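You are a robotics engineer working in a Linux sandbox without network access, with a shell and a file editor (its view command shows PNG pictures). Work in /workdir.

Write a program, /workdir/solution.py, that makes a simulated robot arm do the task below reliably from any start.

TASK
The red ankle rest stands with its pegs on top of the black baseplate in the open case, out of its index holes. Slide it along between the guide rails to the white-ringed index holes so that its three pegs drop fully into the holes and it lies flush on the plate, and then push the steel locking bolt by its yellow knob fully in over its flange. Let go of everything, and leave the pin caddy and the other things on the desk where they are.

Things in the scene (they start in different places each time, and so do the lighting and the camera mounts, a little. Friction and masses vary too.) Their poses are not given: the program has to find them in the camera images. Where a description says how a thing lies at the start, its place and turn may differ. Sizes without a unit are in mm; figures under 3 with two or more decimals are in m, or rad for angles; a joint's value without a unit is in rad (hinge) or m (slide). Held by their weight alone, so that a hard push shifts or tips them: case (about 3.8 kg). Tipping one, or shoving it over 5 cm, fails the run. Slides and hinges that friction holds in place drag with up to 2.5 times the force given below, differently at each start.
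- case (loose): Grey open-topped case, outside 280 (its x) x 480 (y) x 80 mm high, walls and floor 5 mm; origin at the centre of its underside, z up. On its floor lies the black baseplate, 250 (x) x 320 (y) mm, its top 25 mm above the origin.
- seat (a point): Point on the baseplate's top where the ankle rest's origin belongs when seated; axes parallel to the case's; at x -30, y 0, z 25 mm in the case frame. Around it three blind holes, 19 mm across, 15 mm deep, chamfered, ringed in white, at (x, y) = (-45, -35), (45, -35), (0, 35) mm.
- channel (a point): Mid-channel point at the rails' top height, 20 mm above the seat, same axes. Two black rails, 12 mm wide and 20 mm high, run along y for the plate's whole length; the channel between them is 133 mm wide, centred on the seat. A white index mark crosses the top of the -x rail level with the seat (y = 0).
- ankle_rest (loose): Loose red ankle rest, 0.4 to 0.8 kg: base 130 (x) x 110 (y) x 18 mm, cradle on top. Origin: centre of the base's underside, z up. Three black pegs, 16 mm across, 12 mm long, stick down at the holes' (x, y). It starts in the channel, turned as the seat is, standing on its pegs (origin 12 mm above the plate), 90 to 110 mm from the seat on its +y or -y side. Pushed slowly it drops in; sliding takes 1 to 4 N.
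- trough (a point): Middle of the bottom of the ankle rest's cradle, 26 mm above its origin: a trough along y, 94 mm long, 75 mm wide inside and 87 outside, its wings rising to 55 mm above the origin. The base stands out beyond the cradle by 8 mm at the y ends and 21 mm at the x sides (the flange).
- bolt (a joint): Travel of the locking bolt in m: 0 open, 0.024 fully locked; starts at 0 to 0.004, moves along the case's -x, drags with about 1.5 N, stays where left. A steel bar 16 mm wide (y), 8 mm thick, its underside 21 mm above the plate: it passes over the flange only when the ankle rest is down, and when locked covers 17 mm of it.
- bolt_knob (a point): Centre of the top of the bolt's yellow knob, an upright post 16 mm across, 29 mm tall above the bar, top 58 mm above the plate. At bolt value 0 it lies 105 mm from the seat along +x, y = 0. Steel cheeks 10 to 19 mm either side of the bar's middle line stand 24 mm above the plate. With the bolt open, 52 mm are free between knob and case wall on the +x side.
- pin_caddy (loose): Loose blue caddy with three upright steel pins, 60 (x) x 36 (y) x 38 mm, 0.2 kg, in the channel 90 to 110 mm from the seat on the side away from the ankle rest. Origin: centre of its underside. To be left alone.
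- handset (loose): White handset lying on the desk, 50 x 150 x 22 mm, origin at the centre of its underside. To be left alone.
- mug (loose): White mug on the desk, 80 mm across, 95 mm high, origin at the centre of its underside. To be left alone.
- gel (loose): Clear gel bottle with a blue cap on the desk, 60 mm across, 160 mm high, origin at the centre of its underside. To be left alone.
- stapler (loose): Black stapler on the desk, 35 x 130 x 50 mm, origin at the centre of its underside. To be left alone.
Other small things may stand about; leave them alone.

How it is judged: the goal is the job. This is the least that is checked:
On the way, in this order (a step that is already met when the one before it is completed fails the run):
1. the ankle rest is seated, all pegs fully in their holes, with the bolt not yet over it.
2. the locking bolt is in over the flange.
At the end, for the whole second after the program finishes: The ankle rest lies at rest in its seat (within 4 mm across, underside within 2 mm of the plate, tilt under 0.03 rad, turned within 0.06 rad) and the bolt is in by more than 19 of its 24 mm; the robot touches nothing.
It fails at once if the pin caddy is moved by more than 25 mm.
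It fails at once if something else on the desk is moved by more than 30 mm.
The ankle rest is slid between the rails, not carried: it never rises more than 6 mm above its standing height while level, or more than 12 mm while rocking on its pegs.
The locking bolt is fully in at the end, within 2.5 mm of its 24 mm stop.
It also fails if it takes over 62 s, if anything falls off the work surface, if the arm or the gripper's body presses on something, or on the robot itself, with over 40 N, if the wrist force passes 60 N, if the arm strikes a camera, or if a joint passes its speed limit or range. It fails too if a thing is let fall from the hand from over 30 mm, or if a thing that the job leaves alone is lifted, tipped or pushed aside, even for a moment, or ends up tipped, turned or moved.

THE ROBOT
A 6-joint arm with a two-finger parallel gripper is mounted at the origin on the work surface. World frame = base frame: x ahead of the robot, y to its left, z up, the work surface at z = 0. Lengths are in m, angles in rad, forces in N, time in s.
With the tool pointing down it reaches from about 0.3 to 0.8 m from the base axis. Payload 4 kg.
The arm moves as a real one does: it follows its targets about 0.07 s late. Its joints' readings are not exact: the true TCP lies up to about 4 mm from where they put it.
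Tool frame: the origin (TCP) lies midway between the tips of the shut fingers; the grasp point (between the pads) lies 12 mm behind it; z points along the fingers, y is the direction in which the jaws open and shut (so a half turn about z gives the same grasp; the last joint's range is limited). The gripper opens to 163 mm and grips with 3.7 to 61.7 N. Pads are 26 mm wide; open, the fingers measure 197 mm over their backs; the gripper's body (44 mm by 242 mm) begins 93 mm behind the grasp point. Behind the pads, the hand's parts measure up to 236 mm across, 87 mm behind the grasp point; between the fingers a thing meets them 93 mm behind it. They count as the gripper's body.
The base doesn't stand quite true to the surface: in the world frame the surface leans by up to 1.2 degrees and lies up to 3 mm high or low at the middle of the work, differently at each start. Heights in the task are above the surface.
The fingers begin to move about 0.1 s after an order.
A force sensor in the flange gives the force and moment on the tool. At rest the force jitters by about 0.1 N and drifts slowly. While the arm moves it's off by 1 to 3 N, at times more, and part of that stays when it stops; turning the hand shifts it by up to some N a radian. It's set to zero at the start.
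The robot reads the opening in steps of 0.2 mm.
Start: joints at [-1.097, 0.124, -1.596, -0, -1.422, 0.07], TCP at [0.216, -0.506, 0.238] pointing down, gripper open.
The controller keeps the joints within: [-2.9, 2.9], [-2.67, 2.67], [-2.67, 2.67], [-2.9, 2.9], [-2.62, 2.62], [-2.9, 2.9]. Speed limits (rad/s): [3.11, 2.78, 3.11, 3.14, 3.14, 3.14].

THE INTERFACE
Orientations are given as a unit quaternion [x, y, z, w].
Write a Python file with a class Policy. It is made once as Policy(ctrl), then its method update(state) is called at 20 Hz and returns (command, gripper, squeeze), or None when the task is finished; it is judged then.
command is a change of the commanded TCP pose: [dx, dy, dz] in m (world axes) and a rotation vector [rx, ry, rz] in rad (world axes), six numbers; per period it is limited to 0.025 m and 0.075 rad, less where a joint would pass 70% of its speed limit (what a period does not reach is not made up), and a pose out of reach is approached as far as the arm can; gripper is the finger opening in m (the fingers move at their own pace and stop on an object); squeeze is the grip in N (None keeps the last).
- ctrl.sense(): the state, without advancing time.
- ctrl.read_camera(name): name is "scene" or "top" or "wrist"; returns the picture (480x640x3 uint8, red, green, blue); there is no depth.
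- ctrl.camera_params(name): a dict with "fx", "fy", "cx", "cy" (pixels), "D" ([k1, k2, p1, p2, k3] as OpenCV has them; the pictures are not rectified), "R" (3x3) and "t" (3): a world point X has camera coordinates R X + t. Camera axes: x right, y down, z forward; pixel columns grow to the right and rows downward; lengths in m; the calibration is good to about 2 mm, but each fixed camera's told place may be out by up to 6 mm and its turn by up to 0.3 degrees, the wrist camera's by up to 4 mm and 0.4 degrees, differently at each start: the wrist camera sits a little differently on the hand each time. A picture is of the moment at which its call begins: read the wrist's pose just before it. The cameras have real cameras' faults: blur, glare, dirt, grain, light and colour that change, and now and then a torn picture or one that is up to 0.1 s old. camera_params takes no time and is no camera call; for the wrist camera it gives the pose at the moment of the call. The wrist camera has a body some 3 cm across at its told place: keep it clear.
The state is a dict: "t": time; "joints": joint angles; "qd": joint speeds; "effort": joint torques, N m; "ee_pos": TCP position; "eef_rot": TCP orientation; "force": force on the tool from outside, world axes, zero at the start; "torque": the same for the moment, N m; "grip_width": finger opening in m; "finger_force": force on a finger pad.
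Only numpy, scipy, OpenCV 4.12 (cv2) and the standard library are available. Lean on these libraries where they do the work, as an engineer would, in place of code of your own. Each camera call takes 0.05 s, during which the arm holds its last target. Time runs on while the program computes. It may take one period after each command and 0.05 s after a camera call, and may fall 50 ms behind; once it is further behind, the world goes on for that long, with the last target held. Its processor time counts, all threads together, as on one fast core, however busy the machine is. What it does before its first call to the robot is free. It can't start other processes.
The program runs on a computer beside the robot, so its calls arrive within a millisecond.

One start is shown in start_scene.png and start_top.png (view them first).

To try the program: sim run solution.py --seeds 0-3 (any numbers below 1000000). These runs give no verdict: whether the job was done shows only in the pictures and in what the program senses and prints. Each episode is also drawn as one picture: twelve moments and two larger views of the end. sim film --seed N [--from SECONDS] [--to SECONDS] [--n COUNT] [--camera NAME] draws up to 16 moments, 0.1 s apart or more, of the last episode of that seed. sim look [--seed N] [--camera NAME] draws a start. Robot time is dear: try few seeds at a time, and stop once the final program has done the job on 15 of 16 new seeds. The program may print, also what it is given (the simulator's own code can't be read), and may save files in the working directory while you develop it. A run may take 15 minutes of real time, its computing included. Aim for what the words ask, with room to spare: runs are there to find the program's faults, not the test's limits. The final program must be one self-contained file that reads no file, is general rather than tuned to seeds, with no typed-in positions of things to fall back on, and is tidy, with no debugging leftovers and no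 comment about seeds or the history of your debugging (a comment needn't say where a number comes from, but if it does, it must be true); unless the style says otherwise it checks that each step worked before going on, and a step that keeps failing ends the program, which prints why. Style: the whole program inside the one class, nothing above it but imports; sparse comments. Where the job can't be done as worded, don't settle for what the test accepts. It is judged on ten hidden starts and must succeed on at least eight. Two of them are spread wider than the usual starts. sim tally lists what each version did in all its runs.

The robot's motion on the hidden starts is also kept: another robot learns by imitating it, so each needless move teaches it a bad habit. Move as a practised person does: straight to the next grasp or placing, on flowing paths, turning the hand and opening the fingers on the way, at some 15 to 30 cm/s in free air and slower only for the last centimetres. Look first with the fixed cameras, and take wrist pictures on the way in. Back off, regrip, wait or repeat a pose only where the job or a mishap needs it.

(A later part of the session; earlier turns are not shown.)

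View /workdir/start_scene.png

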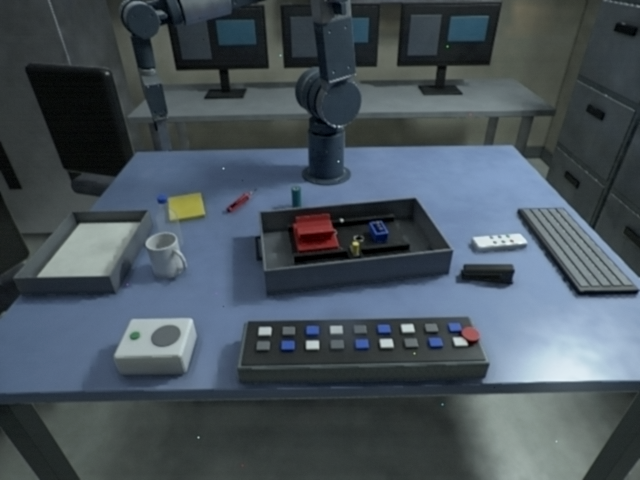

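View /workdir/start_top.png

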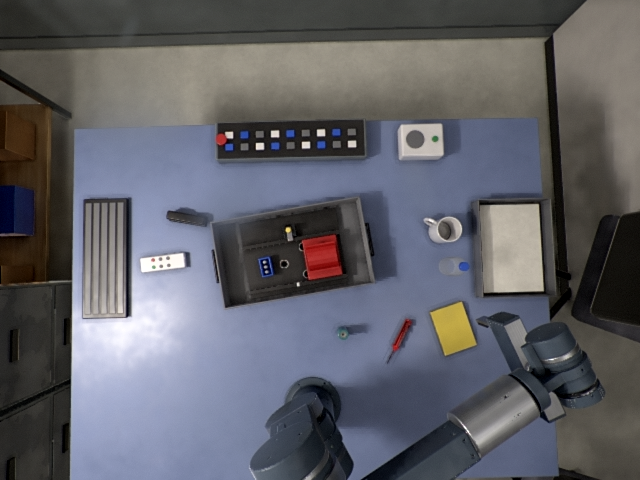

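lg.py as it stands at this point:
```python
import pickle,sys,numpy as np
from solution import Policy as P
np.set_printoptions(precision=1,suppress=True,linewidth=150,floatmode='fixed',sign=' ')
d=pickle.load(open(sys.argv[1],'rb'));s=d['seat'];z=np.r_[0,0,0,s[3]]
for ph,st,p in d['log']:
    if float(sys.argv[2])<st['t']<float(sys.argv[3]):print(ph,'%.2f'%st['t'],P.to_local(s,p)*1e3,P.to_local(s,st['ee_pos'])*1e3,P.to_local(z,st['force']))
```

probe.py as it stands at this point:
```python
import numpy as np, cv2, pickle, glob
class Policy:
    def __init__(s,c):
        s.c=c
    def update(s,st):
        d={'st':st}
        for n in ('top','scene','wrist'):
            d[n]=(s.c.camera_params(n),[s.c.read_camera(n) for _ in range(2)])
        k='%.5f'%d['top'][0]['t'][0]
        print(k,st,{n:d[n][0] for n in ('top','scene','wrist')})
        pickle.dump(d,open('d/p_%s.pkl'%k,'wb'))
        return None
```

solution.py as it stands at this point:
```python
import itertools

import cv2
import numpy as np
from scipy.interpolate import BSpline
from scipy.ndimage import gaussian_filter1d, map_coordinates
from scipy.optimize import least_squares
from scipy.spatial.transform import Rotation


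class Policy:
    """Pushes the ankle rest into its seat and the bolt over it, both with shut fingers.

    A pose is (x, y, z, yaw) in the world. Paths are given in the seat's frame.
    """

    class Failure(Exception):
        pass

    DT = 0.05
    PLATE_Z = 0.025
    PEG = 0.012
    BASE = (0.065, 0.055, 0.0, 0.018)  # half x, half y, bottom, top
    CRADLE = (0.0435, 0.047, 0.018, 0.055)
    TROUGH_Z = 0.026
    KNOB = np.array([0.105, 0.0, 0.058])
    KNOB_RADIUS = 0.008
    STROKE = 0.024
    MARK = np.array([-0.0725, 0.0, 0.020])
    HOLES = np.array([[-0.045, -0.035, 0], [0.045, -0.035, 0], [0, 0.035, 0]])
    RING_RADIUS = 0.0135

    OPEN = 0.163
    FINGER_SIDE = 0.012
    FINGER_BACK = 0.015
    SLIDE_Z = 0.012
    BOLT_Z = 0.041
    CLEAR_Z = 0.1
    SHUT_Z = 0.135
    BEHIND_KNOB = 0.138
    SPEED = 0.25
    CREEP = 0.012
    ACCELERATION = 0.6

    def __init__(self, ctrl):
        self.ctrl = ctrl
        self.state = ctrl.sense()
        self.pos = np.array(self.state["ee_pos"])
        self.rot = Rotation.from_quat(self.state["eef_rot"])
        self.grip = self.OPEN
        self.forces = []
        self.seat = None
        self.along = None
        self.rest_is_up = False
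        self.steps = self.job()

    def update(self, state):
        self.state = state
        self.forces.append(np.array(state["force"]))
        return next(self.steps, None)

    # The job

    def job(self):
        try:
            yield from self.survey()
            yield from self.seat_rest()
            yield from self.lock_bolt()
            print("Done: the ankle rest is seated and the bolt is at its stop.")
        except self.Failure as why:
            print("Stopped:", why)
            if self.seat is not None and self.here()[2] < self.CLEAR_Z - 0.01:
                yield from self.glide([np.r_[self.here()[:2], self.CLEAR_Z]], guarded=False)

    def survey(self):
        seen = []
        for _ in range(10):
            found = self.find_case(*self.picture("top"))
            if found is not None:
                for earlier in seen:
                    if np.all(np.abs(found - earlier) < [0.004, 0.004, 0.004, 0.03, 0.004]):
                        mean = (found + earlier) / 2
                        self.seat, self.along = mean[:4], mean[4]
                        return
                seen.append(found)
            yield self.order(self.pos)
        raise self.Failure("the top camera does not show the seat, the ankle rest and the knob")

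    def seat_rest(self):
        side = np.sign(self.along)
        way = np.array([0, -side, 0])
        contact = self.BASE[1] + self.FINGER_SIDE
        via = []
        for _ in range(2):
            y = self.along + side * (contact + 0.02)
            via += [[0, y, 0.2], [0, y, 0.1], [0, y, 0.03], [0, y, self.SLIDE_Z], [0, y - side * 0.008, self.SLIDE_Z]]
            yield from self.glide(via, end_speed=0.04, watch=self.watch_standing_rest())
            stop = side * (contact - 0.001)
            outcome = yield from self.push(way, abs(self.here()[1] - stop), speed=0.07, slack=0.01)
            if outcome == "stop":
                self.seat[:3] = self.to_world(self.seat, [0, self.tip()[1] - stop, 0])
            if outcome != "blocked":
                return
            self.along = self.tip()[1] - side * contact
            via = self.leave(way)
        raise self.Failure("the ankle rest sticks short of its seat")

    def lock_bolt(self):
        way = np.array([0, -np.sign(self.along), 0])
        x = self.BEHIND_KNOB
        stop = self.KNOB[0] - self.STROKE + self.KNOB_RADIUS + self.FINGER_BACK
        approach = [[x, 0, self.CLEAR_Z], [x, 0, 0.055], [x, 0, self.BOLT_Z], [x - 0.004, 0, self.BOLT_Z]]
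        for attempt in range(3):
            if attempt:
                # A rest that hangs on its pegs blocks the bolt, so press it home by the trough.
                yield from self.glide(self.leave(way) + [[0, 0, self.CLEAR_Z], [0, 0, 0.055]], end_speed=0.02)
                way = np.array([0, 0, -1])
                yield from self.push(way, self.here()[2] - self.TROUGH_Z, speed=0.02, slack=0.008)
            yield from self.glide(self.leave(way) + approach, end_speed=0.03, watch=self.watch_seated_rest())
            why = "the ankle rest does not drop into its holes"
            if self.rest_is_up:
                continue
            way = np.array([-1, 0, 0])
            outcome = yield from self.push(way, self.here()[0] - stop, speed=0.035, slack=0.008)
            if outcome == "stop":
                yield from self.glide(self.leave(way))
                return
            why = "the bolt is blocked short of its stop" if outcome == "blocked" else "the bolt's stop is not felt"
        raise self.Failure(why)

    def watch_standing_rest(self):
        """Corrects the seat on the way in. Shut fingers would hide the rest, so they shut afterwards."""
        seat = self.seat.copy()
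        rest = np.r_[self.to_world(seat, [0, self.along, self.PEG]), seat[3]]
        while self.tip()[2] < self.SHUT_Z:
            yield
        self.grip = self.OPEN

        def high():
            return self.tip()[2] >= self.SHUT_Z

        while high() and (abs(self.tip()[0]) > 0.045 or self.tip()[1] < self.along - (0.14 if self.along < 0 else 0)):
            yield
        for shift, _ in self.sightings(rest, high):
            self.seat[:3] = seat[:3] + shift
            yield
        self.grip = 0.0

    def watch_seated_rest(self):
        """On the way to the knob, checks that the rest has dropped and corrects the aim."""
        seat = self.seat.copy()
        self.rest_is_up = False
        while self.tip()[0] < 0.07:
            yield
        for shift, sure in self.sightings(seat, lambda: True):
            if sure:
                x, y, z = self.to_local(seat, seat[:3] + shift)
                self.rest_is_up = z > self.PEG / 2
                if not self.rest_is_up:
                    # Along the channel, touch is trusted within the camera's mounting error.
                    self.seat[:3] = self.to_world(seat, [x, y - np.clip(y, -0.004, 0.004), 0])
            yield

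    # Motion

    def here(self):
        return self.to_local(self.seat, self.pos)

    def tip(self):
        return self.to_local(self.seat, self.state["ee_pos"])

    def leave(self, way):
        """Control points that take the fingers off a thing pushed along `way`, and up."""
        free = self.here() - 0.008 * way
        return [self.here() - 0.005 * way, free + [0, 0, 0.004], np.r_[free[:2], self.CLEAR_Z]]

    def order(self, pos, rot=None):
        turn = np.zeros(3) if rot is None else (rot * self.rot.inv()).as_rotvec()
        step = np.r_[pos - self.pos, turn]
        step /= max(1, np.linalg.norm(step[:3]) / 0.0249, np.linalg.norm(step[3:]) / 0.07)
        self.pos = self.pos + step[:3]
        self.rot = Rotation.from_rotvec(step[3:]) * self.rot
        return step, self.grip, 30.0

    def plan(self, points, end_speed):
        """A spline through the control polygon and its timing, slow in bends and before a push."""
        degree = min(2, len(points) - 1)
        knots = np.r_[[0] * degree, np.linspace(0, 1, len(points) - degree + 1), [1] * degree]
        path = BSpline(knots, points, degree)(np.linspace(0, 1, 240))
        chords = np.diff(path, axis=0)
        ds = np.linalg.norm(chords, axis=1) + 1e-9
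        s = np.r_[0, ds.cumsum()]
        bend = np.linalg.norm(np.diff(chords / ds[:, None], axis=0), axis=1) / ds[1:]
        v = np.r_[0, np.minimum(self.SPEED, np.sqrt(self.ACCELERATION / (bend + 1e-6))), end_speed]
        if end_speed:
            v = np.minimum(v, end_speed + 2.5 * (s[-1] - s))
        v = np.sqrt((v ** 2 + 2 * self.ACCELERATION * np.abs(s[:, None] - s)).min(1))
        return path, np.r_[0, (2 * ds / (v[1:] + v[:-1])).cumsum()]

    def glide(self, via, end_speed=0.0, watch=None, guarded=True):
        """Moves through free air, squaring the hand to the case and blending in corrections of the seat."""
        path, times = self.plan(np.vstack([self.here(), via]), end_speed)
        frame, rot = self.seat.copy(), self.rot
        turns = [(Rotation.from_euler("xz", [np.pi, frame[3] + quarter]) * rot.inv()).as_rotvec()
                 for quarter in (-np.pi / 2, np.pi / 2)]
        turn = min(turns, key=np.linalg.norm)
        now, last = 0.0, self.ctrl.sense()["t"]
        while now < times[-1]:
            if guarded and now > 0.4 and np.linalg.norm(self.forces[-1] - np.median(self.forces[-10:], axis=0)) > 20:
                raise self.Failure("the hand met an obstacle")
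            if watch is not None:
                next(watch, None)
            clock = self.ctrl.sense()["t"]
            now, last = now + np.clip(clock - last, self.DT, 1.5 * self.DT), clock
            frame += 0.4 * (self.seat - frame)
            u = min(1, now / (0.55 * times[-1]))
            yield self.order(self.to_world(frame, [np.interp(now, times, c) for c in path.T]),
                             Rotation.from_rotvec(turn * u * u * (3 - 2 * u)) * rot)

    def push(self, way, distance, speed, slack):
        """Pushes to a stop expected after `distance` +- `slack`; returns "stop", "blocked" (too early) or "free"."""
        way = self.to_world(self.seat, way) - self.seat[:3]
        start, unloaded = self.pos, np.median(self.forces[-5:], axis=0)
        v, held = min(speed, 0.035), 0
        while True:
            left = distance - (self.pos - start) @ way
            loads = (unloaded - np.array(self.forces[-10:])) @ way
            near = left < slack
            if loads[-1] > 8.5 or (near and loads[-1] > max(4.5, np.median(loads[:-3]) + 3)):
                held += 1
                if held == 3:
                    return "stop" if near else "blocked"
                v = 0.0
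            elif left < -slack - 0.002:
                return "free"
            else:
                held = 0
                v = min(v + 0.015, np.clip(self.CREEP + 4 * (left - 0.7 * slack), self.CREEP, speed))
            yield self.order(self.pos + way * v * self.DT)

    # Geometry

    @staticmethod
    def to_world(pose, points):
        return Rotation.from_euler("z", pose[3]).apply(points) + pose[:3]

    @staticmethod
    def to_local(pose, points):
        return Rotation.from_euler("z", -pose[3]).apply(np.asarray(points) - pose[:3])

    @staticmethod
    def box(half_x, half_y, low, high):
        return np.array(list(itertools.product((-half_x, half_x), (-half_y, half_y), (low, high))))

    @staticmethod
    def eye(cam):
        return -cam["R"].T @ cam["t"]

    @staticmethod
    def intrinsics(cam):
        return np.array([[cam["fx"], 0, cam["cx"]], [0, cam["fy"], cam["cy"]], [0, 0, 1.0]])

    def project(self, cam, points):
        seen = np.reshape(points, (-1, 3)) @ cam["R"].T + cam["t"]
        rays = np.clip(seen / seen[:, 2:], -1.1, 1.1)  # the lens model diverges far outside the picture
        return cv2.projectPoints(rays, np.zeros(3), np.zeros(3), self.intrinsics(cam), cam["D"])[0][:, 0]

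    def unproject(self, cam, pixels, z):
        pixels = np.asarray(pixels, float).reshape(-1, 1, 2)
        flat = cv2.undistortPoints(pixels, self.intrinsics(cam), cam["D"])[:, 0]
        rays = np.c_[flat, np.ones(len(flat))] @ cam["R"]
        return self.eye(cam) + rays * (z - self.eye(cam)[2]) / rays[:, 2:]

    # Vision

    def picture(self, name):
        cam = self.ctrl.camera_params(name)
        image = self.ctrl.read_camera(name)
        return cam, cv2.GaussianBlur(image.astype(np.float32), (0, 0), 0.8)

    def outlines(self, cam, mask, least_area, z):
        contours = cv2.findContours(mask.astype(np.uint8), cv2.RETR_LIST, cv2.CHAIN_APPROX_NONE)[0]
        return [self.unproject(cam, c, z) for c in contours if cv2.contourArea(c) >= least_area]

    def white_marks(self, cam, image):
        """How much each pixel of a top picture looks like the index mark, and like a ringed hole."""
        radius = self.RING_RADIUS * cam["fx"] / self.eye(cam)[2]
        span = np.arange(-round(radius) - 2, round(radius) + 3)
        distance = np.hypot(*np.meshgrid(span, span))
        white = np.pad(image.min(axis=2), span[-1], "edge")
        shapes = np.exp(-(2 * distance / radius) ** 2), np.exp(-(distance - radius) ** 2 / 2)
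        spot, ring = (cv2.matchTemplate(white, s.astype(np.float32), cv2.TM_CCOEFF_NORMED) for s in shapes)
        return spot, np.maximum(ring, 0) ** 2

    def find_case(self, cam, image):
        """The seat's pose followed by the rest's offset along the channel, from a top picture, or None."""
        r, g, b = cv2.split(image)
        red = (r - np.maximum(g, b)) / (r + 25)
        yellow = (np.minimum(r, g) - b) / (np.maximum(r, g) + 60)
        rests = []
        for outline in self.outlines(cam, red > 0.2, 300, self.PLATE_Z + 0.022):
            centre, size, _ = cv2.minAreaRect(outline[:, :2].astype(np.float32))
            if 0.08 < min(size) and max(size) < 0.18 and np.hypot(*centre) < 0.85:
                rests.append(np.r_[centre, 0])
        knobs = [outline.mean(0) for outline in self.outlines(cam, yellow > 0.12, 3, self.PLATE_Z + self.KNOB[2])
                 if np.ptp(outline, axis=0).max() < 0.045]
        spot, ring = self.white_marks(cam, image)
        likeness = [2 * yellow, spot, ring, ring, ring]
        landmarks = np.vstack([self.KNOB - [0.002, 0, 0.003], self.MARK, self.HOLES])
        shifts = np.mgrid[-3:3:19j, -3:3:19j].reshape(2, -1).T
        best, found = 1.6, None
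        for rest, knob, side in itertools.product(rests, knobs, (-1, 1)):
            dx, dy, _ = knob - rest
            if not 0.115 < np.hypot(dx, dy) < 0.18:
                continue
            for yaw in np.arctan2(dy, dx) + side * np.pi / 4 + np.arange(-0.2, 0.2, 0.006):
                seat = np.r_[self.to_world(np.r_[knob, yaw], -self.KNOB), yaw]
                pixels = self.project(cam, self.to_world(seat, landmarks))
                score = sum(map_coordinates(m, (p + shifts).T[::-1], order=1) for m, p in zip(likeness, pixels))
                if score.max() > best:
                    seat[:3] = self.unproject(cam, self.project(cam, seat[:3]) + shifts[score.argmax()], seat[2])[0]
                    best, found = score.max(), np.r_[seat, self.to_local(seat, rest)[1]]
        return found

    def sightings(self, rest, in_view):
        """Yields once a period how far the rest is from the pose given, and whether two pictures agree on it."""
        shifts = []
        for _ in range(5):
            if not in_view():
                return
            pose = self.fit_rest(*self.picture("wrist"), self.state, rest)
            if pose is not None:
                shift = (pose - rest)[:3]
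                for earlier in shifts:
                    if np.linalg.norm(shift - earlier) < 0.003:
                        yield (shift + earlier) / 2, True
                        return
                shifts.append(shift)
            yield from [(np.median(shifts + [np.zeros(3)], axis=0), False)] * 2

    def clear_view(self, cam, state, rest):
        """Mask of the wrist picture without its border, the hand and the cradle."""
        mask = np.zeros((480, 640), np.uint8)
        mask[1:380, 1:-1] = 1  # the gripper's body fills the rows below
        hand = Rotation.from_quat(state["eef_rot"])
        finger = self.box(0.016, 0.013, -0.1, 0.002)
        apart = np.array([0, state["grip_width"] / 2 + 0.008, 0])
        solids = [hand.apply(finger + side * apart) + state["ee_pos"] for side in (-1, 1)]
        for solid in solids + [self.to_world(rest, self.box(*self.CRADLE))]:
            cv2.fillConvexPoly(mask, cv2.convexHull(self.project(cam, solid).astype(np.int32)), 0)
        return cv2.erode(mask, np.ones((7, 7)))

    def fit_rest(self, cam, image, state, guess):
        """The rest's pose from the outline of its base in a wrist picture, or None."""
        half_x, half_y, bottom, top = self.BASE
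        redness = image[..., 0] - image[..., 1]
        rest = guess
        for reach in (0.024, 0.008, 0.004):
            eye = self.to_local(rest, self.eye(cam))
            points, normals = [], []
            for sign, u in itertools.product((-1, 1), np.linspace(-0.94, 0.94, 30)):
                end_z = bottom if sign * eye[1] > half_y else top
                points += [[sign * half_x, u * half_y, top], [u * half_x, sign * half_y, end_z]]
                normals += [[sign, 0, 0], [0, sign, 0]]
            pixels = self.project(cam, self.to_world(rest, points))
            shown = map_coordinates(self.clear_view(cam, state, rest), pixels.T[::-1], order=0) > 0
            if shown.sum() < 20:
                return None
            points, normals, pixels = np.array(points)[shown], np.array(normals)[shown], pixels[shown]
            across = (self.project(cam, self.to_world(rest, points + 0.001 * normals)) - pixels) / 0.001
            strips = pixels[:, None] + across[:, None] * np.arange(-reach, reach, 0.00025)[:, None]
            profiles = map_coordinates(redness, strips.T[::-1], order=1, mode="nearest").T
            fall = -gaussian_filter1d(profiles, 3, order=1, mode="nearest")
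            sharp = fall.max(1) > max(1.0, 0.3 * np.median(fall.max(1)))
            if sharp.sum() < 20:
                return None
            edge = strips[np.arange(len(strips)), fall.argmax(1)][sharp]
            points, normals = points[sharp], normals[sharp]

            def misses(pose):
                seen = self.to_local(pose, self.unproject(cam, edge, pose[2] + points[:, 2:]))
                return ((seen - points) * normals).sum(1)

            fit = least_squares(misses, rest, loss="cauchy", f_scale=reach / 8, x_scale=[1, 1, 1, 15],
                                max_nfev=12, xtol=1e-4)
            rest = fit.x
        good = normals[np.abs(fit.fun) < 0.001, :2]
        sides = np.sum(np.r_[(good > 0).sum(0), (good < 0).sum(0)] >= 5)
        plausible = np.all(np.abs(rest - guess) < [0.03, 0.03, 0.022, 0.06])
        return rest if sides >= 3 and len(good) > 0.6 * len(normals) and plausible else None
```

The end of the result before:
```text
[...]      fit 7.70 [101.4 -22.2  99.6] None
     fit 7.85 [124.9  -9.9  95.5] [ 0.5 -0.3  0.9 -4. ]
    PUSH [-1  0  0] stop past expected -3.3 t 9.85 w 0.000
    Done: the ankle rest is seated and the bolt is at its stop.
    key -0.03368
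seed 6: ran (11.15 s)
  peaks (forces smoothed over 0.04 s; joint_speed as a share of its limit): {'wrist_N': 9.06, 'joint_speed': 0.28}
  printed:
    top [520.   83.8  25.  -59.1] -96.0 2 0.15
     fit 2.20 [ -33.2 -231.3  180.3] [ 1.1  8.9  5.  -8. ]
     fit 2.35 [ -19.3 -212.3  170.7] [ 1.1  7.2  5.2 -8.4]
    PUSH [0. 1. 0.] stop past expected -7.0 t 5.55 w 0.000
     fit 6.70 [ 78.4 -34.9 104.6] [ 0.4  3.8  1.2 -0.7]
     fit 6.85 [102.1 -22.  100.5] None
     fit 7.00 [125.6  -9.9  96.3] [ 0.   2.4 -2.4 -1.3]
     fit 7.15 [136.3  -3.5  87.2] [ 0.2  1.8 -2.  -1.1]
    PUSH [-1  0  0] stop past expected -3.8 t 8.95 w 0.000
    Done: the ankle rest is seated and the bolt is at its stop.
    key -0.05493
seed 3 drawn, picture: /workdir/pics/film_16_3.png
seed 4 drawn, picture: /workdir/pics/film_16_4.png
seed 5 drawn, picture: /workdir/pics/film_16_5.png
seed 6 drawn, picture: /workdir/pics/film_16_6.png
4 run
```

```bash
cd /workdir; cat > end.py <<'E'
import pickle,glob,cv2,sys,numpy as np,os
from solution import Policy
P=Policy.__new__(Policy);T=[]
np.set_printoptions(precision=1,suppress=True,linewidth=200)
for f in sorted(glob.glob('d/%s_*'%sys.argv[1]),key=os.path.getmtime):
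    d=pickle.load(open(f,'rb'));s=d['seat'];_,_,st,cam,im=d['pics'][-2][:5]
    # rectified at knob-top height; knob-to-mark distance gives the bolt's travel
    def rect(c,z,h=.014):
        g=np.mgrid[-h:h:113j,-h:h:113j].reshape(2,-1).T+c
        px=P.project(cam,P.to_world(s,np.c_[g,np.full(len(g),z)])).reshape(113,113,2).astype(np.float32)
        return cv2.remap(im,px,None,1).astype(float),g
    r=P.fit_rest(cam,im.astype(np.float32),st,s)
    c=im[...,::-1].copy()
    a=np.linspace(0,6.28,14);base=s if r is None else np.r_[r[:3],s[3]]
    for p in P.project(cam,P.to_world(base,np.c_[.081+.008*np.cos(a),.008*np.sin(a),a*0+.058])):cv2.circle(c,tuple(p.round().astype(int)),1,(255,0,255),-1)
    c=c[90:390,240:640].copy();cv2.putText(c,f[4:-4],(5,290),0,.6,(0,255,0));T.append(c)
    print(f,None if r is None else P.to_local(s,r[:3])*1e3)
    L=d['log']
    if len(sys.argv)>2:
      for i in range(1,len(L)):
        if L[i][0]=='push' and L[i-1][0]=='go': i0=i
        if L[i][0]=='go' and L[i-1][0]=='push':
            w=L[i-1][2]-L[i0][2];w/=np.linalg.norm(w);F=-np.array([l[1]['force'] for l in L])@w
            print('   ',F[i-12:i+8]-np.median(F[i0-4:i0+1]))
while len(T)%4:T.append(T[0]*0)
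cv2.imwrite('f.png',np.vstack([np.hstack(T[i:i+4]) for i in range(0,len(T),4)]))
E
python3 end.py b 1; python3 lg.py d/b_-0.05493.pkl 2 4 | cut -c1-90;python3 lg.py d/b_-0.05493.pkl 5.5 8.2 | awk 'NR%2'
python3 - <<'E'
import pickle,cv2,numpy as np
T=[]
for k in('-0.05493','-0.01906','-0.04104'):
    im=pickle.load(open('d/p_%s.pkl'%k,'rb'))['top'][1][0];f=cv2.GaussianBlur(im.astype(np.float32),(0,0),.8);r,g,b=cv2.split(f);m=(r-np.maximum(g,b))/(r+25)>.2
    ys,xs=np.nonzero(m[190:300,180:420]);y,x=int(np.median(ys))+190,int(np.median(xs))+180
    c=cv2.resize(im[y-35:y+35,x-35:x+35,::-1],None,fx=7,fy=7,interpolation=0);mm=cv2.resize(m[y-35:y+35,x-35:x+35].astype(np.uint8),None,fx=7,fy=7,interpolation=0)
    cv2.drawContours(c,cv2.findContours(mm,1,1)[0],-1,(0,255,0));T.append(c)
cv2.imwrite('t.png',np.hstack(T))
E
```

View /workdir/f.png

View /workdir/t.png

```text
d/b_-0.05493.pkl [ 0.4  1.6 -0.8]
    [ 1.4  1.7  1.4  1.7  0.8  0.7 -0.4 -0.7 -0.7  0.   6.6  9.6  8.5  8.5  8.1 -1.7 -1.3 -0.4 -0.1 -1.1]
    [ 2.5  2.5  2.3  2.2  2.2  2.1  2.5  2.6  2.4  2.5  5.4  7.5  8.2  8.5  7.7  0.7 -1.3 -0.3 -0.2  0.9]
d/b_-0.03368.pkl [-0.2 -1.   1.4]
    [ 2.9  2.8  0.8  0.5  0.5  0.2  0.1  0.2  0.7  0.3  7.9  7.9  9.7  9.9  9.4 -0.1 -0.2  0.2 -0.2  1.6]
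    [ 2.9  2.8  3.3  2.8  2.3  2.6  2.6  3.   3.2  4.6  7.3  9.6  7.8  6.9  6.5  0.6 -1.  -0.6  0.1 -0.3]
d/b_-0.03115.pkl [-0.8 -3.6  0.9]
    [ 1.4  0.3  0.1 -0.1  0.2 -0.4 -0.5 -0.1  0.3  0.3 10.2 11.  10.6 10.8 10.4 -1.3 -0.3  0.2  0.2 -0.1]
    [ 2.1  2.1  1.3  2.   1.8  2.1  2.2  1.9  2.   2.3  5.2  7.5  8.4  8.6  7.1 -0.  -1.3  0.1 -0.3 -1.2]
d/b_-0.03131.pkl [-0.5 -1.5 -1.7]
    [ 1.7  1.5  1.   0.   0.3  0.1  0.8  0.6  0.1  0.4  9.1  7.9  9.3  9.2  9.3 -0.5  0.1  0.2  0.3 -0.4]
    [ 1.6  2.4  1.9  2.2  2.1  2.1  1.9  2.1  2.4  5.   6.1  8.4  8.4  6.9  6.2 -0.6 -1.6  0.1  0.3 -0.7]
go 2.05 [ -37.4 -241.0  176.5] [ -54.2 -263.3  181.7] [ 0.8 -0.8 -0.6]
go 2.10 [ -30.9 -230.7  174.0] [ -47.6 -252.9  179.8] [ 1.0 -0.9  0.1]
go 2.15 [ -24.4 -220.4  171.0] [ -41.0 -242.6  177.6] [ 2.3 -0.8 -0.1]
go 2.20 [ -15.3 -204.7  166.9] [ -34.4 -232.3  175.2] [ 1.3 -1.4 -2.1]
go 2.30 [ -10.3 -196.1  163.9] [ -24.9 -217.0  170.2] [ 1.0 -2.4  0.4]
go 2.35 [  -4.6 -185.4  159.5] [ -19.9 -208.9  168.1] [ 1.0 -1.7  0.5]
go 2.45 [  -2.1 -180.5  156.4] [ -10.8 -193.6  163.4] [ 1.1 -2.5  0.3]
go 2.50 [  -0.7 -177.7  153.0] [  -7.3 -187.9  161.1] [ 3.1 -3.6  1.3]
go 2.55 [  -0.2 -176.6  149.4] [  -3.5 -181.8  158.1] [ 2.8 -1.1  1.7]
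go 2.60 [  -0.2 -176.4  144.4] [  -1.1 -177.7  154.5] [ 2.2 -1.0  0.6]
go 2.65 [  -0.2 -176.2  137.8] [   0.8 -176.0  151.5] [ 2.4 -1.2  1.7]
go 2.70 [  -0.2 -176.1  129.7] [   2.3 -176.0  148.1] [ 2.3 -0.9  1.4]
go 2.75 [  -0.2 -176.0  120.0] [   2.9 -176.2  142.9] [ 2.2 -2.4  0.6]
go 2.80 [  -0.1 -176.0  108.9] [   2.7 -176.2  135.4] [ 1.9 -2.7  1.2]
go 2.85 [  -0.1 -176.0   96.5] [   2.3 -176.1  125.9] [ 1.6 -1.7  0.9]
go 2.90 [  -0.1 -176.0   84.2] [   2.0 -176.1  115.0] [ 1.1 -2.0 -0.4]
go 2.95 [  -0.1 -176.0   73.3] [   1.8 -176.1  102.7] [ 0.8 -2.1 -1.1]
go 3.00 [  -0.1 -176.0   63.7] [   1.4 -176.1   89.8] [ 1.7 -1.8 -0.8]
go 3.05 [  -0.1 -176.0   55.2] [   0.6 -176.1   77.4] [ 2.3 -0.5  0.4]
go 3.10 [  -0.1 -176.0   47.6] [  -0.2 -176.0   66.4] [ 2.3 -0.1  0.0]
go 3.15 [  -0.1 -176.0   41.0] [  -0.5 -176.0   57.0] [ 1.9  0.6  0.5]
go 3.20 [  -0.1 -176.0   35.2] [  -0.5 -176.0   49.2] [ 2.9 -0.1  1.1]
go 3.25 [  -0.1 -176.0   30.0] [  -0.3 -176.0   42.6] [ 1.8 -1.2  0.4]
go 3.30 [  -0.1 -176.0   25.4] [   0.0 -176.0   36.9] [ 2.1 -2.1 -0.1]
go 3.35 [  -0.1 -176.0   21.4] [   0.3 -176.0   31.8] [ 2.4 -0.8  0.7]
go 3.40 [  -0.1 -175.7   17.9] [   0.5 -176.0   27.3] [ 1.6 -0.9  0.6]
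go 3.45 [  -0.1 -174.5   15.0] [   0.5 -176.2   23.3] [ 2.2 -1.3  1.0]
go 3.50 [  -0.1 -172.5   13.1] [   0.5 -176.2   19.7] [ 2.8 -1.4  0.1]
go 3.55 [  -0.1 -170.3   12.2] [   0.3 -175.9   16.6] [ 2.4 -3.3 -0.9]
go 3.60 [  -0.1 -168.1   12.0] [   0.0 -174.7   14.1] [ 2.2 -2.3 -0.0]
go 3.65 [  -0.1 -168.0   12.0] [  -0.3 -172.5   12.7] [ 1.6 -2.4 -0.8]
push 3.70 [  -0.1 -165.5   12.0] [  -0.4 -170.1   12.2] [ 1.6 -1.2 -0.2]
push 3.75 [  -0.1 -162.2   12.0] [  -0.3 -168.5   12.1] [ 1.8 -2.3 -0.0]
push 3.80 [  -0.1 -158.7   12.0] [  -0.2 -166.7   12.1] [ 2.0 -2.0  0.2]
push 3.85 [  -0.1 -155.2   12.0] [  -0.0 -164.1   12.0] [ 2.1 -4.0 -0.9]
push 3.90 [  -0.1 -151.7   12.0] [  -0.0 -160.7   12.1] [ 2.2 -3.1 -0.5]
push 3.95 [  -0.1 -148.2   12.0] [  -0.1 -156.9   12.1] [ 3.1 -2.3 -2.2]
go 5.55 [ -0.1 -65.7  12.0] [  0.3 -66.0  12.7] [  1.9 -10.7   1.8]
go 5.65 [ -0.1 -70.6  13.2] [  0.3 -66.0  12.7] [  2.0 -10.4   1.4]
go 5.75 [ -0.1 -72.0  16.9] [  0.1 -68.1  12.7] [ 1.1 -1.0  0.5]
go 5.85 [ -0.1 -72.6  26.4] [ -1.4 -71.2  14.7] [ 1.7 -2.1 -0.9]
go 5.95 [ -0.1 -72.9  41.9] [ -2.1 -72.3  23.1] [ 2.2 -0.6 -0.8]
go 6.05 [ -0.1 -72.9  60.2] [ -1.2 -72.7  39.4] [ 2.0 -1.6  0.2]
go 6.15 [  3.0 -71.3  74.1] [  0.3 -72.7  59.8] [ 1.7 -1.2 -0.0]
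go 6.25 [ 11.0 -67.1  84.9] [  3.8 -72.1  76.7] [ 1.2 -0.8  2.5]
go 6.35 [ 25.0 -59.6  93.4] [ 11.1 -69.7  88.6] [ 0.7 -1.2  0.7]
go 6.45 [ 45.4 -48.9  98.5] [ 24.3 -63.1  97.9] [ 0.5 -2.7 -0.2]
go 6.55 [ 67.4 -37.2 100.0] [ 44.2 -52.8 103.9] [ 1.2 -3.0  1.2]
go 6.65 [ 89.5 -25.6  99.4] [ 67.2 -40.8 105.3] [ 0.3 -1.9 -0.6]
go 6.80 [114.9 -12.1  96.0] [ 95.7 -26.0 101.6] [ 2.7 -1.7  0.8]
go 6.95 [131.4  -3.4  89.1] [120.0 -13.0  98.5] [ 2.8 -1.0  1.7]
go 7.10 [137.6  -0.1  79.9] [135.0  -4.7  90.6] [ 2.1 -1.2  1.0]
go 7.25 [ 137.9    0.0   67.0] [137.9  -1.7  80.0] [ 1.4 -1.5 -0.7]
go 7.35 [ 138.0    0.0   58.2] [140.7  -0.5  73.2] [ 2.0 -1.5  1.6]
go 7.45 [ 138.0    0.0   51.3] [139.1  -0.7  62.3] [ 1.8 -1.3  0.6]
go 7.55 [137.9  -0.0  45.9] [137.9  -0.8  53.0] [ 1.9 -2.2 -0.6]
go 7.65 [136.5  -0.0  42.0] [138.0  -0.6  47.0] [ 2.6 -1.4 -0.1]
go 7.75 [134.0  -0.0  41.0] [137.3  -0.5  43.0] [ 3.1 -1.5  0.9]
push 7.85 [130.5  -0.0  41.0] [133.5  -0.7  39.3] [ 2.1 -1.2  0.2]
push 7.95 [127.0  -0.0  41.0] [130.1  -0.7  39.3] [ 2.3 -1.8  0.3]
push 8.05 [123.5  -0.0  41.0] [127.5  -0.4  41.2] [ 5.1 -2.2 -2.8]
push 8.15 [120.0  -0.0  41.0] [124.5  -0.3  42.3] [ 4.5 -1.8 -2.0]
```

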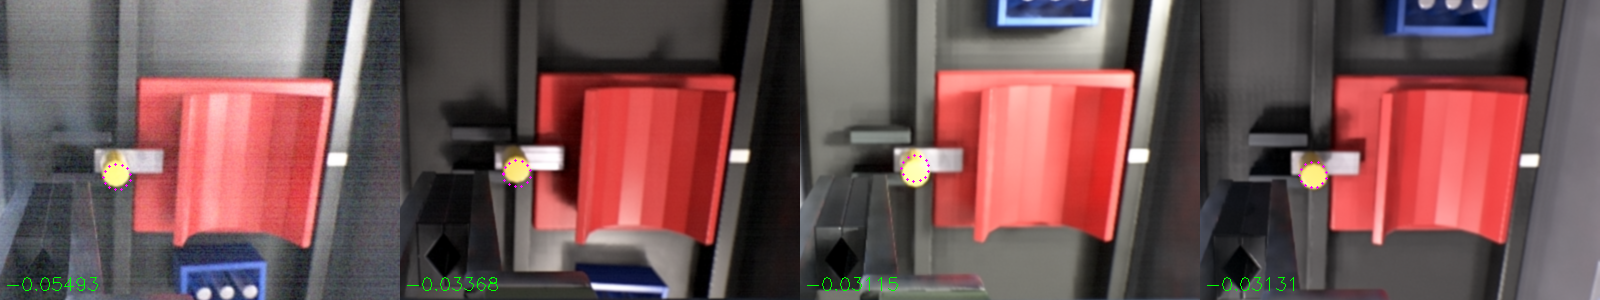

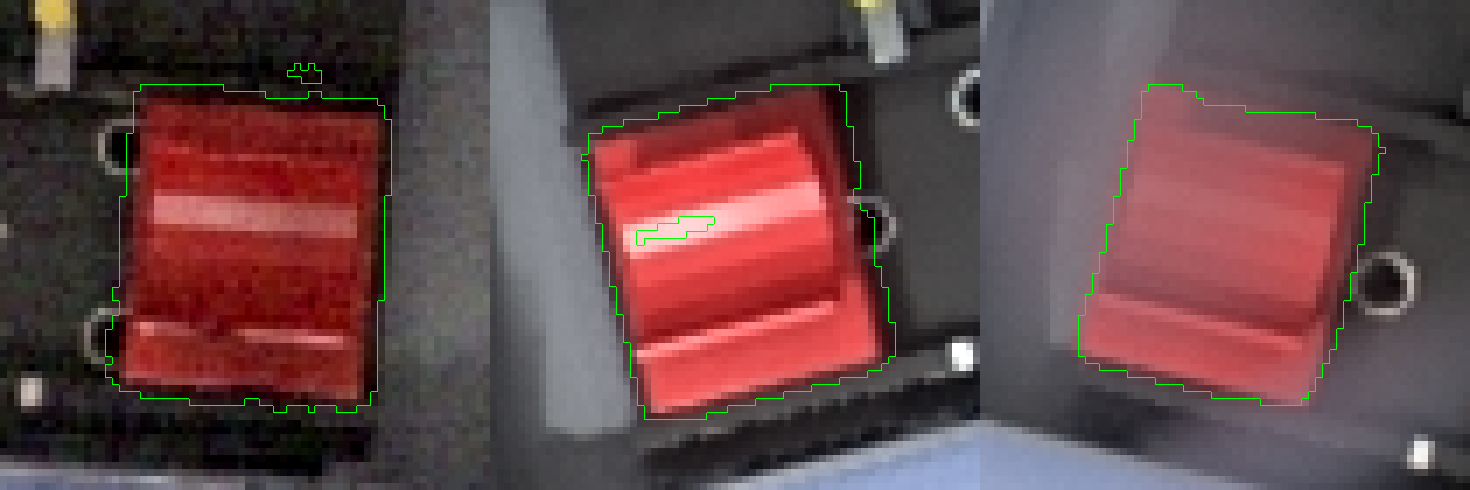

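```bash
cd /workdir; python3 - <<'E'
s=open('solution.py').read()
def R(a,b):
    global s
    assert s.count(a)==1,a
    s=s.replace(a,b)
R('''    def outlines(self, cam, mask, least_area, z):
        contours = cv2.findContours(mask.astype(np.uint8), cv2.RETR_LIST, cv2.CHAIN_APPROX_NONE)[0]
        return [self.unproject(cam, c, z) for c in contours if cv2.contourArea(c) >= least_area]
''','''    @staticmethod
    def blobs(mask, least_area):
        contours = cv2.findContours(mask.astype(np.uint8), cv2.RETR_LIST, cv2.CHAIN_APPROX_NONE)[0]
        return [c for c in contours if cv2.contourArea(c) >= least_area]

    def red_things(self, cam, image):
        """Centres of the red things in a top picture that are in reach and about the rest's size."""
        redness = image[..., 0] - image[..., 1:].max(axis=2)
        mask = (redness > 0.17 * (image[..., 0] + 60)).astype(np.uint8)
        centres = []
        for blob in self.blobs(cv2.morphologyEx(mask, cv2.MORPH_CLOSE, np.ones((9, 9))), 300):
            inside = cv2.fillConvexPoly(np.zeros_like(mask), cv2.convexHull(blob), 1) > 0
            core = np.argwhere(inside & (redness > 0.45 * np.median(redness[inside])))[:, ::-1]
            points = self.unproject(cam, core, self.PLATE_Z + 0.026)[:, :2]
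            centre, size, _ = cv2.minAreaRect(points.astype(np.float32))
            if 0.075 < min(size) and max(size) < 0.18 and np.hypot(*centre) < 0.85:
                centres.append(np.r_[centre, 0])
        return centres
''')
R(s[s.index("        red = (r - np"):s.index("        spot, ring = self.white_marks")],'''        yellow = (np.minimum(r, g) - b) / (np.maximum(r, g) + 60)
        outlines = [self.unproject(cam, blob, self.PLATE_Z + self.KNOB[2]) for blob in self.blobs(yellow > 0.1, 3)]
        knobs = [outline.mean(0) for outline in outlines if np.ptp(outline, axis=0).max() < 0.045]
''')
R("product(rests, knobs","product(self.red_things(cam, image), knobs")
R("FINGER_BACK = 0.015","FINGER_BACK = 0.0165");R("0.138","0.139")
R("speed=0.07, slack=0.01)","speed=0.07, slack=0.012)")
R("speed=0.035, slack=0.008)","speed=0.035, slack=0.009)")
R("left < -slack - 0.002","left < -slack")
R("        self.rest_is_up = False\n        self.steps","        self.seated = False\n        self.steps")
R("        self.rest_is_up = False\n        while","        while")
R('''            if outcome == "stop":
                self.seat[:3]''','''            self.seated = outcome == "stop"
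            if self.seated:
                self.seat[:3]''')
R('''                yield from self.push(way, self.here()[2] - self.TROUGH_Z, speed=0.02, slack=0.008)
''','''                outcome = yield from self.push(way, self.here()[2] - self.TROUGH_Z, speed=0.02, slack=0.008)
                self.seated = outcome == "stop"
''')
R("            if self.rest_is_up:\n                continue","            if not self.seated:\n                continue")
R("self.rest_is_up = z > self.PEG / 2\n                if not self.rest_is_up:","self.seated = z < self.PEG / 2\n                if self.seated:")
R('''            if not self.seated:
                continue
''','''            if not self.seated:
                way = np.array([0, 0, -1])
                continue
''')
open('solution.py','w').write(s)
E
for s in $(seq 100 139); do sim look --seed $s --camera top; done | tail -2; ls pics | tail -3
```

```text
picture: /workdir/pics/look_39.png
picture: /workdir/pics/look_40.png
look_7.png
look_8.png
look_9.png
```

```bash
cd /workdir; cat > t3.py <<'E'
import pickle,glob,cv2,numpy as np,time
src=open('solution.py').read().replace("        return found\n","        self.best=best\n        return found\n");exec(src)
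P=Policy.__new__(Policy);T=[]
np.set_printoptions(precision=1,suppress=True)
B=lambda im:cv2.GaussianBlur(im.astype(np.float32),(0,0),.8)
for f in sorted(glob.glob('d/p_*')):
    d=pickle.load(open(f,'rb'));cam=d['top'][0]
    print(f,[P.find_case(cam,B(im))*1e3 for im in d['top'][1]])
for i in range(1,41):
    im=cv2.imread('pics/look_%d.png'%i);r=P.find_case(cam,B(im[...,::-1]));print(i,im.shape[:2],None if r is None else r*1e3,round(float(P.best),2))
    if r is not None:
        for p in P.project(cam,P.to_world(r[:4],[P.KNOB,P.MARK,*P.HOLES,[0,r[4],.03]])): cv2.circle(im,tuple(p.round().astype(int)),1,(0,255,0),-1)
    T.append(im[160:330,170:420])
cv2.imwrite('t.png',np.vstack([np.hstack(T[i:i+8]) for i in range(0,40,8)]))
E
python3 t3.py
```

View /workdir/t.png

```text
d/p_-0.01906.pkl [array([533.6, 184.4,  25. , 225.1,  90.1]), array([533.6, 184.4,  25. , 225.1,  90.1])]
d/p_-0.03115.pkl [array([ 536.3,  -59.7,   25. , -211.1,   99.8]), array([ 535.8,  -59.6,   25. , -219.5,  100.2])]
d/p_-0.03131.pkl [array([ 508.4, -101.1,   25. ,   51.2,   92. ]), array([ 508.7, -100.7,   25. ,   46.6,   91.7])]
d/p_-0.03368.pkl [array([ 492.6,  132.1,   25. , -103.4, -102.1]), array([ 492.3,  132.4,   25. , -110.4, -102.3])]
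d/p_-0.03659.pkl [array([ 446.7,   41.5,   25. , -138.6,   99.2]), array([ 447. ,   41.2,   25. , -122.2,   99.3])]
d/p_-0.04104.pkl [array([ 532.6,  -78.1,   25. , -245.4,  107.7]), array([ 532.8,  -77.5,   25. , -250.7,  107.1])]
d/p_-0.05273.pkl [array([ 532.5,  -52.5,   25. , -215.9,  104.2]), array([ 532.5,  -52.5,   25. , -215.1,  104. ])]
d/p_-0.05493.pkl [array([520. ,  83.8,  25. , -58.4, -96.1]), array([520.2,  84. ,  25. , -58.1, -97.7])]
1 (480, 640) [ 548.2   38.4   25.  -195.2  -97.1] 3.04
2 (480, 640) [567.9 -51.7  25.   30.   95.9] 2.95
3 (480, 640) [432.5 -68.8  25.  -56.2  93.9] 2.88
4 (480, 640) [ 558.8 -119.1   25.   207.2 -109.3] 3.08
5 (480, 640) [ 540.    47.9   25.  -186.5  -95.4] 2.74
6 (480, 640) [567.6  96.4  25.  -12.9  98.7] 2.58
7 (480, 640) [ 601.   -34.5   25.    28.3 -107.2] 3.25
8 (480, 640) [565.1 112.   25.  137.4 105.7] 3.28
9 (480, 640) [ 462.7  -30.3   25.  -100.9  104.9] 2.72
10 (480, 640) [ 533.1  -35.3   25.   -86.9 -107.3] 2.82
11 (480, 640) [502.1 -48.   25.   18.7 -93. ] 2.1
12 (480, 640) [ 477.3   -0.9   25.   124.8 -107.3] 2.96
13 (480, 640) [ 556.8    2.3   25.  -242.4 -100.5] 2.7
14 (480, 640) [597.6 -19.1  25.   60.  101.7] 3.03
15 (480, 640) [ 547.8 -203.4   25.    83.   -96.8] 3.16
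16 (480, 640) [527.4  45.5  25.  194.1 101.2] 2.5
17 (480, 640) [557.8 101.6  25.  272.9 104.4] 2.95
18 (480, 640) [484.8 -22.8  25.  -53.5 100.7] 3.36
19 (480, 640) [ 497.3  111.9   25.  -104.9  108.6] 2.83
20 (480, 640) [ 581.2  -53.    25.  -168.  -110.8] 3.21
21 (480, 640) [ 463.  -125.3   25.   111.7  -98.3] 2.41
22 (480, 640) [436.8  60.6  25.   57.2  91.4] 2.64
23 (480, 640) [ 520.1 -115.8   25.  -109.8  -97.2] 2.85
24 (480, 640) [ 435.9  -62.4   25.  -143.1  106.6] 2.78
25 (480, 640) [460.8  66.1  25.  149.3 -90.9] 2.56
26 (480, 640) [ 558.5   37.5   25.  -123.9   93.1] 2.82
27 (480, 640) [ 566.4   94.9   25.   263.  -107.5] 2.69
28 (480, 640) [ 551.3 -126.8   25.   208.7  -97.6] 2.23
29 (480, 640) [478.5 -36.6  25.  -37.1 -96.9] 2.3
30 (480, 640) [ 513.3 -154.9   25.   230.8   95.1] 2.83
31 (480, 640) [491.6 -31.8  25.  -44.8 -98. ] 2.69
32 (480, 640) [ 581.   -31.3   25.  -159.3  -90.3] 2.39
33 (480, 640) [479.7  86.3  25.  228.  -99.2] 2.81
34 (480, 640) [577.  -55.9  25.   50.2 101.2] 3.27
35 (480, 640) [467.8 -59.   25.  160.9 -94.2] 2.32
36 (480, 640) [ 531.3 -156.5   25.   271.7 -104.7] 3.43
37 (480, 640) [ 521.4 -118.9   25.   -36.5  106.3] 3.16
38 (480, 640) [ 456.  -187.8   25.    86.6  -99.9] 2.68
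39 (480, 640) [456.  -16.   25.  252.3 102.3] 2.83
40 (480, 640) [ 429.3  -45.9   25.  -231.9  103.3] 2.99
```

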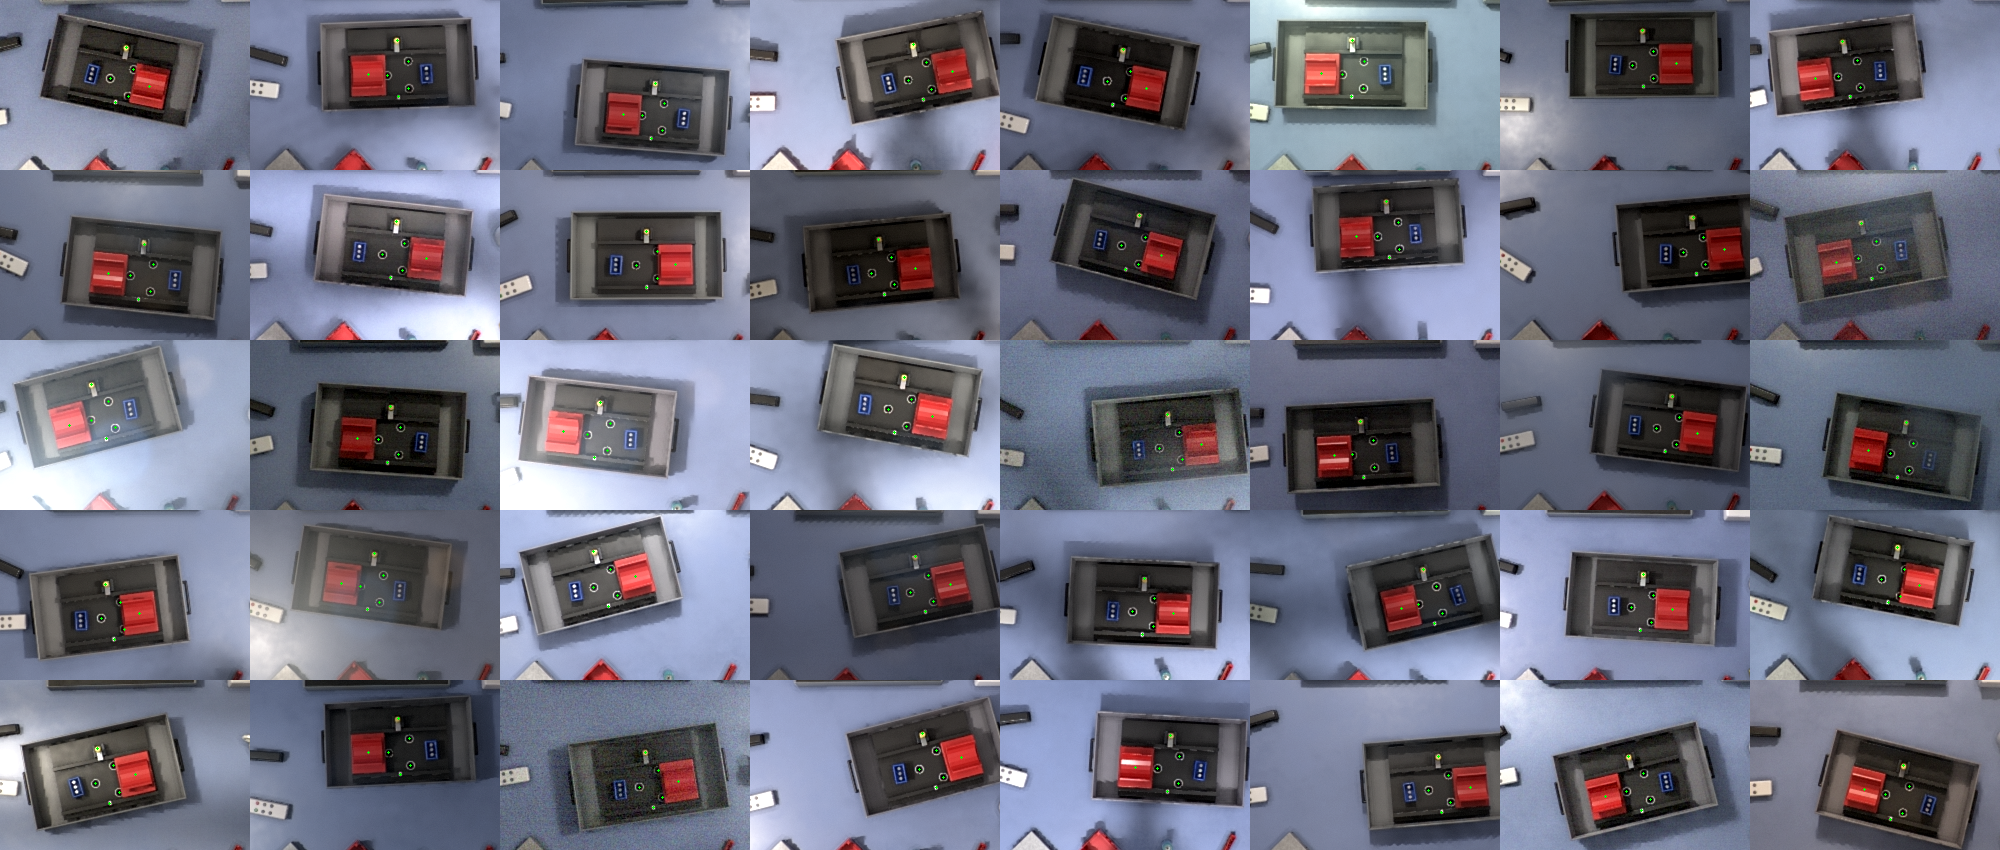

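```bash
cd /workdir; python3 - <<'E'
s=open('solution.py').read()
def R(a,b):
    global s
    assert s.count(a)==1,a
    s=s.replace(a,b)
R(s[s.index("    def seat_rest"):s.index("    def watch_seated_rest")],'''    def seat_rest(self):
        y = self.behind_rest()
        yield from self.slide([[0, y, 0.2]], self.watch_standing_rest(y))
        if self.along:
            yield from self.slide(self.leave())
        if self.along:
            raise self.Failure("the ankle rest sticks short of its seat")

    def behind_rest(self):
        return self.along + self.side * (self.BASE[1] + self.FINGER_SIDE + 0.02)

    def slide(self, via, watch=None):
        """Comes down behind the rest and pushes its base along the channel until the pegs catch."""
        y, z = self.behind_rest(), self.SLIDE_Z
        descent = [[0, y, self.CLEAR_Z], [0, y, 0.03], [0, y, z], [0, y - self.side * 0.008, z]]
        yield from self.glide(via + descent, end_speed=0.04, watch=watch)
        stop = self.side * (self.BASE[1] + self.FINGER_SIDE - self.PEG_PLAY)
        outcome = yield from self.push([0, -self.side, 0], abs(self.here()[1] - stop), speed=0.07, slack=0.012)
        self.along = self.tip()[1] - stop if outcome == "blocked" else 0.0
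        self.seated = outcome == "stop"
        if self.seated:
            self.seat[:3] = self.to_world(self.seat, [0, self.tip()[1] - stop, 0])

    def press(self):
        """Presses home a rest that hangs on its pegs."""
        yield from self.glide(self.leave() + [[0, 0, self.CLEAR_Z], [0, 0, 0.08], [0, 0, 0.05]], end_speed=0.02)
        outcome = yield from self.push([0, 0, -1], self.here()[2] - self.TROUGH_Z, speed=0.02, slack=0.007)
        self.seated = outcome == "stop"

    def lock_bolt(self):
        x, z = self.BEHIND_KNOB, self.BOLT_Z
        descent = [[x, 0, self.CLEAR_Z], [x, 0, 0.055], [x, 0, z], [x - 0.004, 0, z]]
        stop = self.KNOB[0] - self.STROKE + self.KNOB_RADIUS + self.FINGER_BACK
        for attempt in range(3):
            if attempt == 1 and not self.seated:
                yield from self.slide(self.leave())
            elif attempt:
                yield from self.press()
            yield from self.glide(self.leave() + descent, end_speed=0.03, watch=self.watch_seated_rest())
            if not self.seated:
                why = "the ankle rest does not drop into its holes"
                continue
            outcome = yield from self.push([-1, 0, 0], self.here()[0] - stop, speed=0.035, slack=0.009)
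            if outcome == "stop":
                return
            why = "the bolt is blocked short of its stop" if outcome == "blocked" else "the bolt's stop is not felt"
        raise self.Failure(why)

    def watch_standing_rest(self, y):
        """Corrects the seat on the way in. Shut fingers can hide the rest, so they shut afterwards."""
        seat = self.seat.copy()
        rest = np.r_[self.to_world(seat, [0, self.along, self.PEG]), seat[3]]
        while self.tip()[2] > self.SHUT_Z and np.linalg.norm(self.tip()[:2] - [0, y]) > 0.065:
            yield
        for shift, _ in self.sightings(rest, self.SHUT_Z):
            self.seat[:3] = seat[:3] + shift
            yield
        self.grip = 0.0

''')
R("self.sightings(seat, lambda: True)","self.sightings(seat, self.KNOB[2])")
R("def sightings(self, rest, in_view)","def sightings(self, rest, lowest)")
R("if not in_view():","if self.tip()[2] < lowest:")
R("    PEG = 0.012\n","    PEG = 0.012\n    PEG_PLAY = 0.0015\n")
R("        self.along = None\n","        self.along = None\n        self.side = None\n        self.pushing = np.zeros(3)\n")
R("self.seat, self.along = mean[:4], mean[4]","self.seat, self.along, self.side = mean[:4], mean[4], np.sign(mean[4])")
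R('''            if self.seat is not None and self.here()[2] < self.CLEAR_Z - 0.01:
                yield from self.glide([np.r_[self.here()[:2], self.CLEAR_Z]], guarded=False)
''','''        if self.seat is not None and self.here()[2] < self.CLEAR_Z - 0.01:
            yield from self.glide(self.leave(), guarded=False)
''')
R(s[s.index("    def leave"):s.index("    def order")],'''    def leave(self):
        """Control points that take the fingers off what they push, and up."""
        free = self.here() - 0.008 * self.pushing
        off = [self.here() - 0.005 * self.pushing] if self.pushing.any() else []
        return off + [free + [0, 0, 0.004], np.r_[free[:2], self.CLEAR_Z]]

''')
R("        frame, rot = self.seat.copy(), self.rot\n","        self.pushing = np.zeros(3)\n        frame, rot = self.seat.copy(), self.rot\n")
R("        way = self.to_world(self.seat, way) -","        self.pushing = np.array(way)\n        way = self.to_world(self.seat, way) -")
open('solution.py','w').write(s)
E
cat > inj.py <<'E'

B2=Policy
class Policy(B2):
    k=0
    def push(s,way,distance,speed,slack):
        s.k+=1
        if s.k in FAKE:
            short,out=FAKE[s.k]
            yield from B2.push(s,way,distance-short,speed,0.0005); print('  (faked',out,')'); return out
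        return (yield from B2.push(s,way,distance,speed,slack))
E
(cat solution.py; echo "TAG='i';FAKE={1:(.05,'blocked'),2:(.008,'stop'),4:(.016,'blocked')}"; cat tail.py inj.py) > devi.py; sim run devi.py --seeds 114
```

```text
seed 114: ran (24.9 s)
  peaks (forces smoothed over 0.04 s; joint_speed as a share of its limit): {'wrist_N': 13.52, 'joint_speed': 0.26}
  printed:
    top [ 520.3 -189.1   25.    94.9] -95.9 2 0.15
     fit 1.60 [ -53.  -199.   185.7] [1.9 6.6 0.5 9.6]
     fit 1.75 [ -28.6 -193.8  176.2] [ 2.1  6.5  0.1 11.7]
    PUSH [0, np.float64(1.0), 0] free past expected -0.2 t 4.20 w 0.000
      (faked blocked )
    PUSH [0, np.float64(1.0), 0] free past expected -0.0 t 7.15 w 0.000
      (faked stop )
     fit 8.30 [ 77.2 -34.1 103.1] [1.8 5.7 8.3 7.7]
     fit 8.45 [101.3 -20.3  99.3] None
     fit 8.60 [124.6  -8.7  94.8] [2.  4.7 6.1 4.4]
    PUSH [0, np.float64(1.0), 0] stop past expected 6.5 t 13.05 w 0.000
     fit 14.20 [ 77.1 -34.4 103.2] [-0.   5.5 -3.8 17.9]
     fit 14.35 [101.3 -20.5  99.3] None
     fit 14.50 [124.6  -8.9  94.8] [-0.5  4.1 -6.4 12.3]
    PUSH [-1, 0, 0] free past expected -0.2 t 15.85 w 0.000
      (faked blocked )
    PUSH [0, 0, -1] stop past expected -4.1 t 19.20 w 0.000
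     fit 20.15 [ 75.8  -3.  103.3] [ 0.6  2.8 -2.9 11.3]
     fit 20.30 [102.7  -2.7  98.7] [ 0.2  2.8 -5.3 11.6]
    PUSH [-1, 0, 0] stop past expected 0.2 t 22.70 w 0.000
    Done: the ankle rest is seated and the bolt is at its stop.
    key -0.04484
seed 114 drawn, picture: /workdir/pics/film_17_114.png
1 run
```

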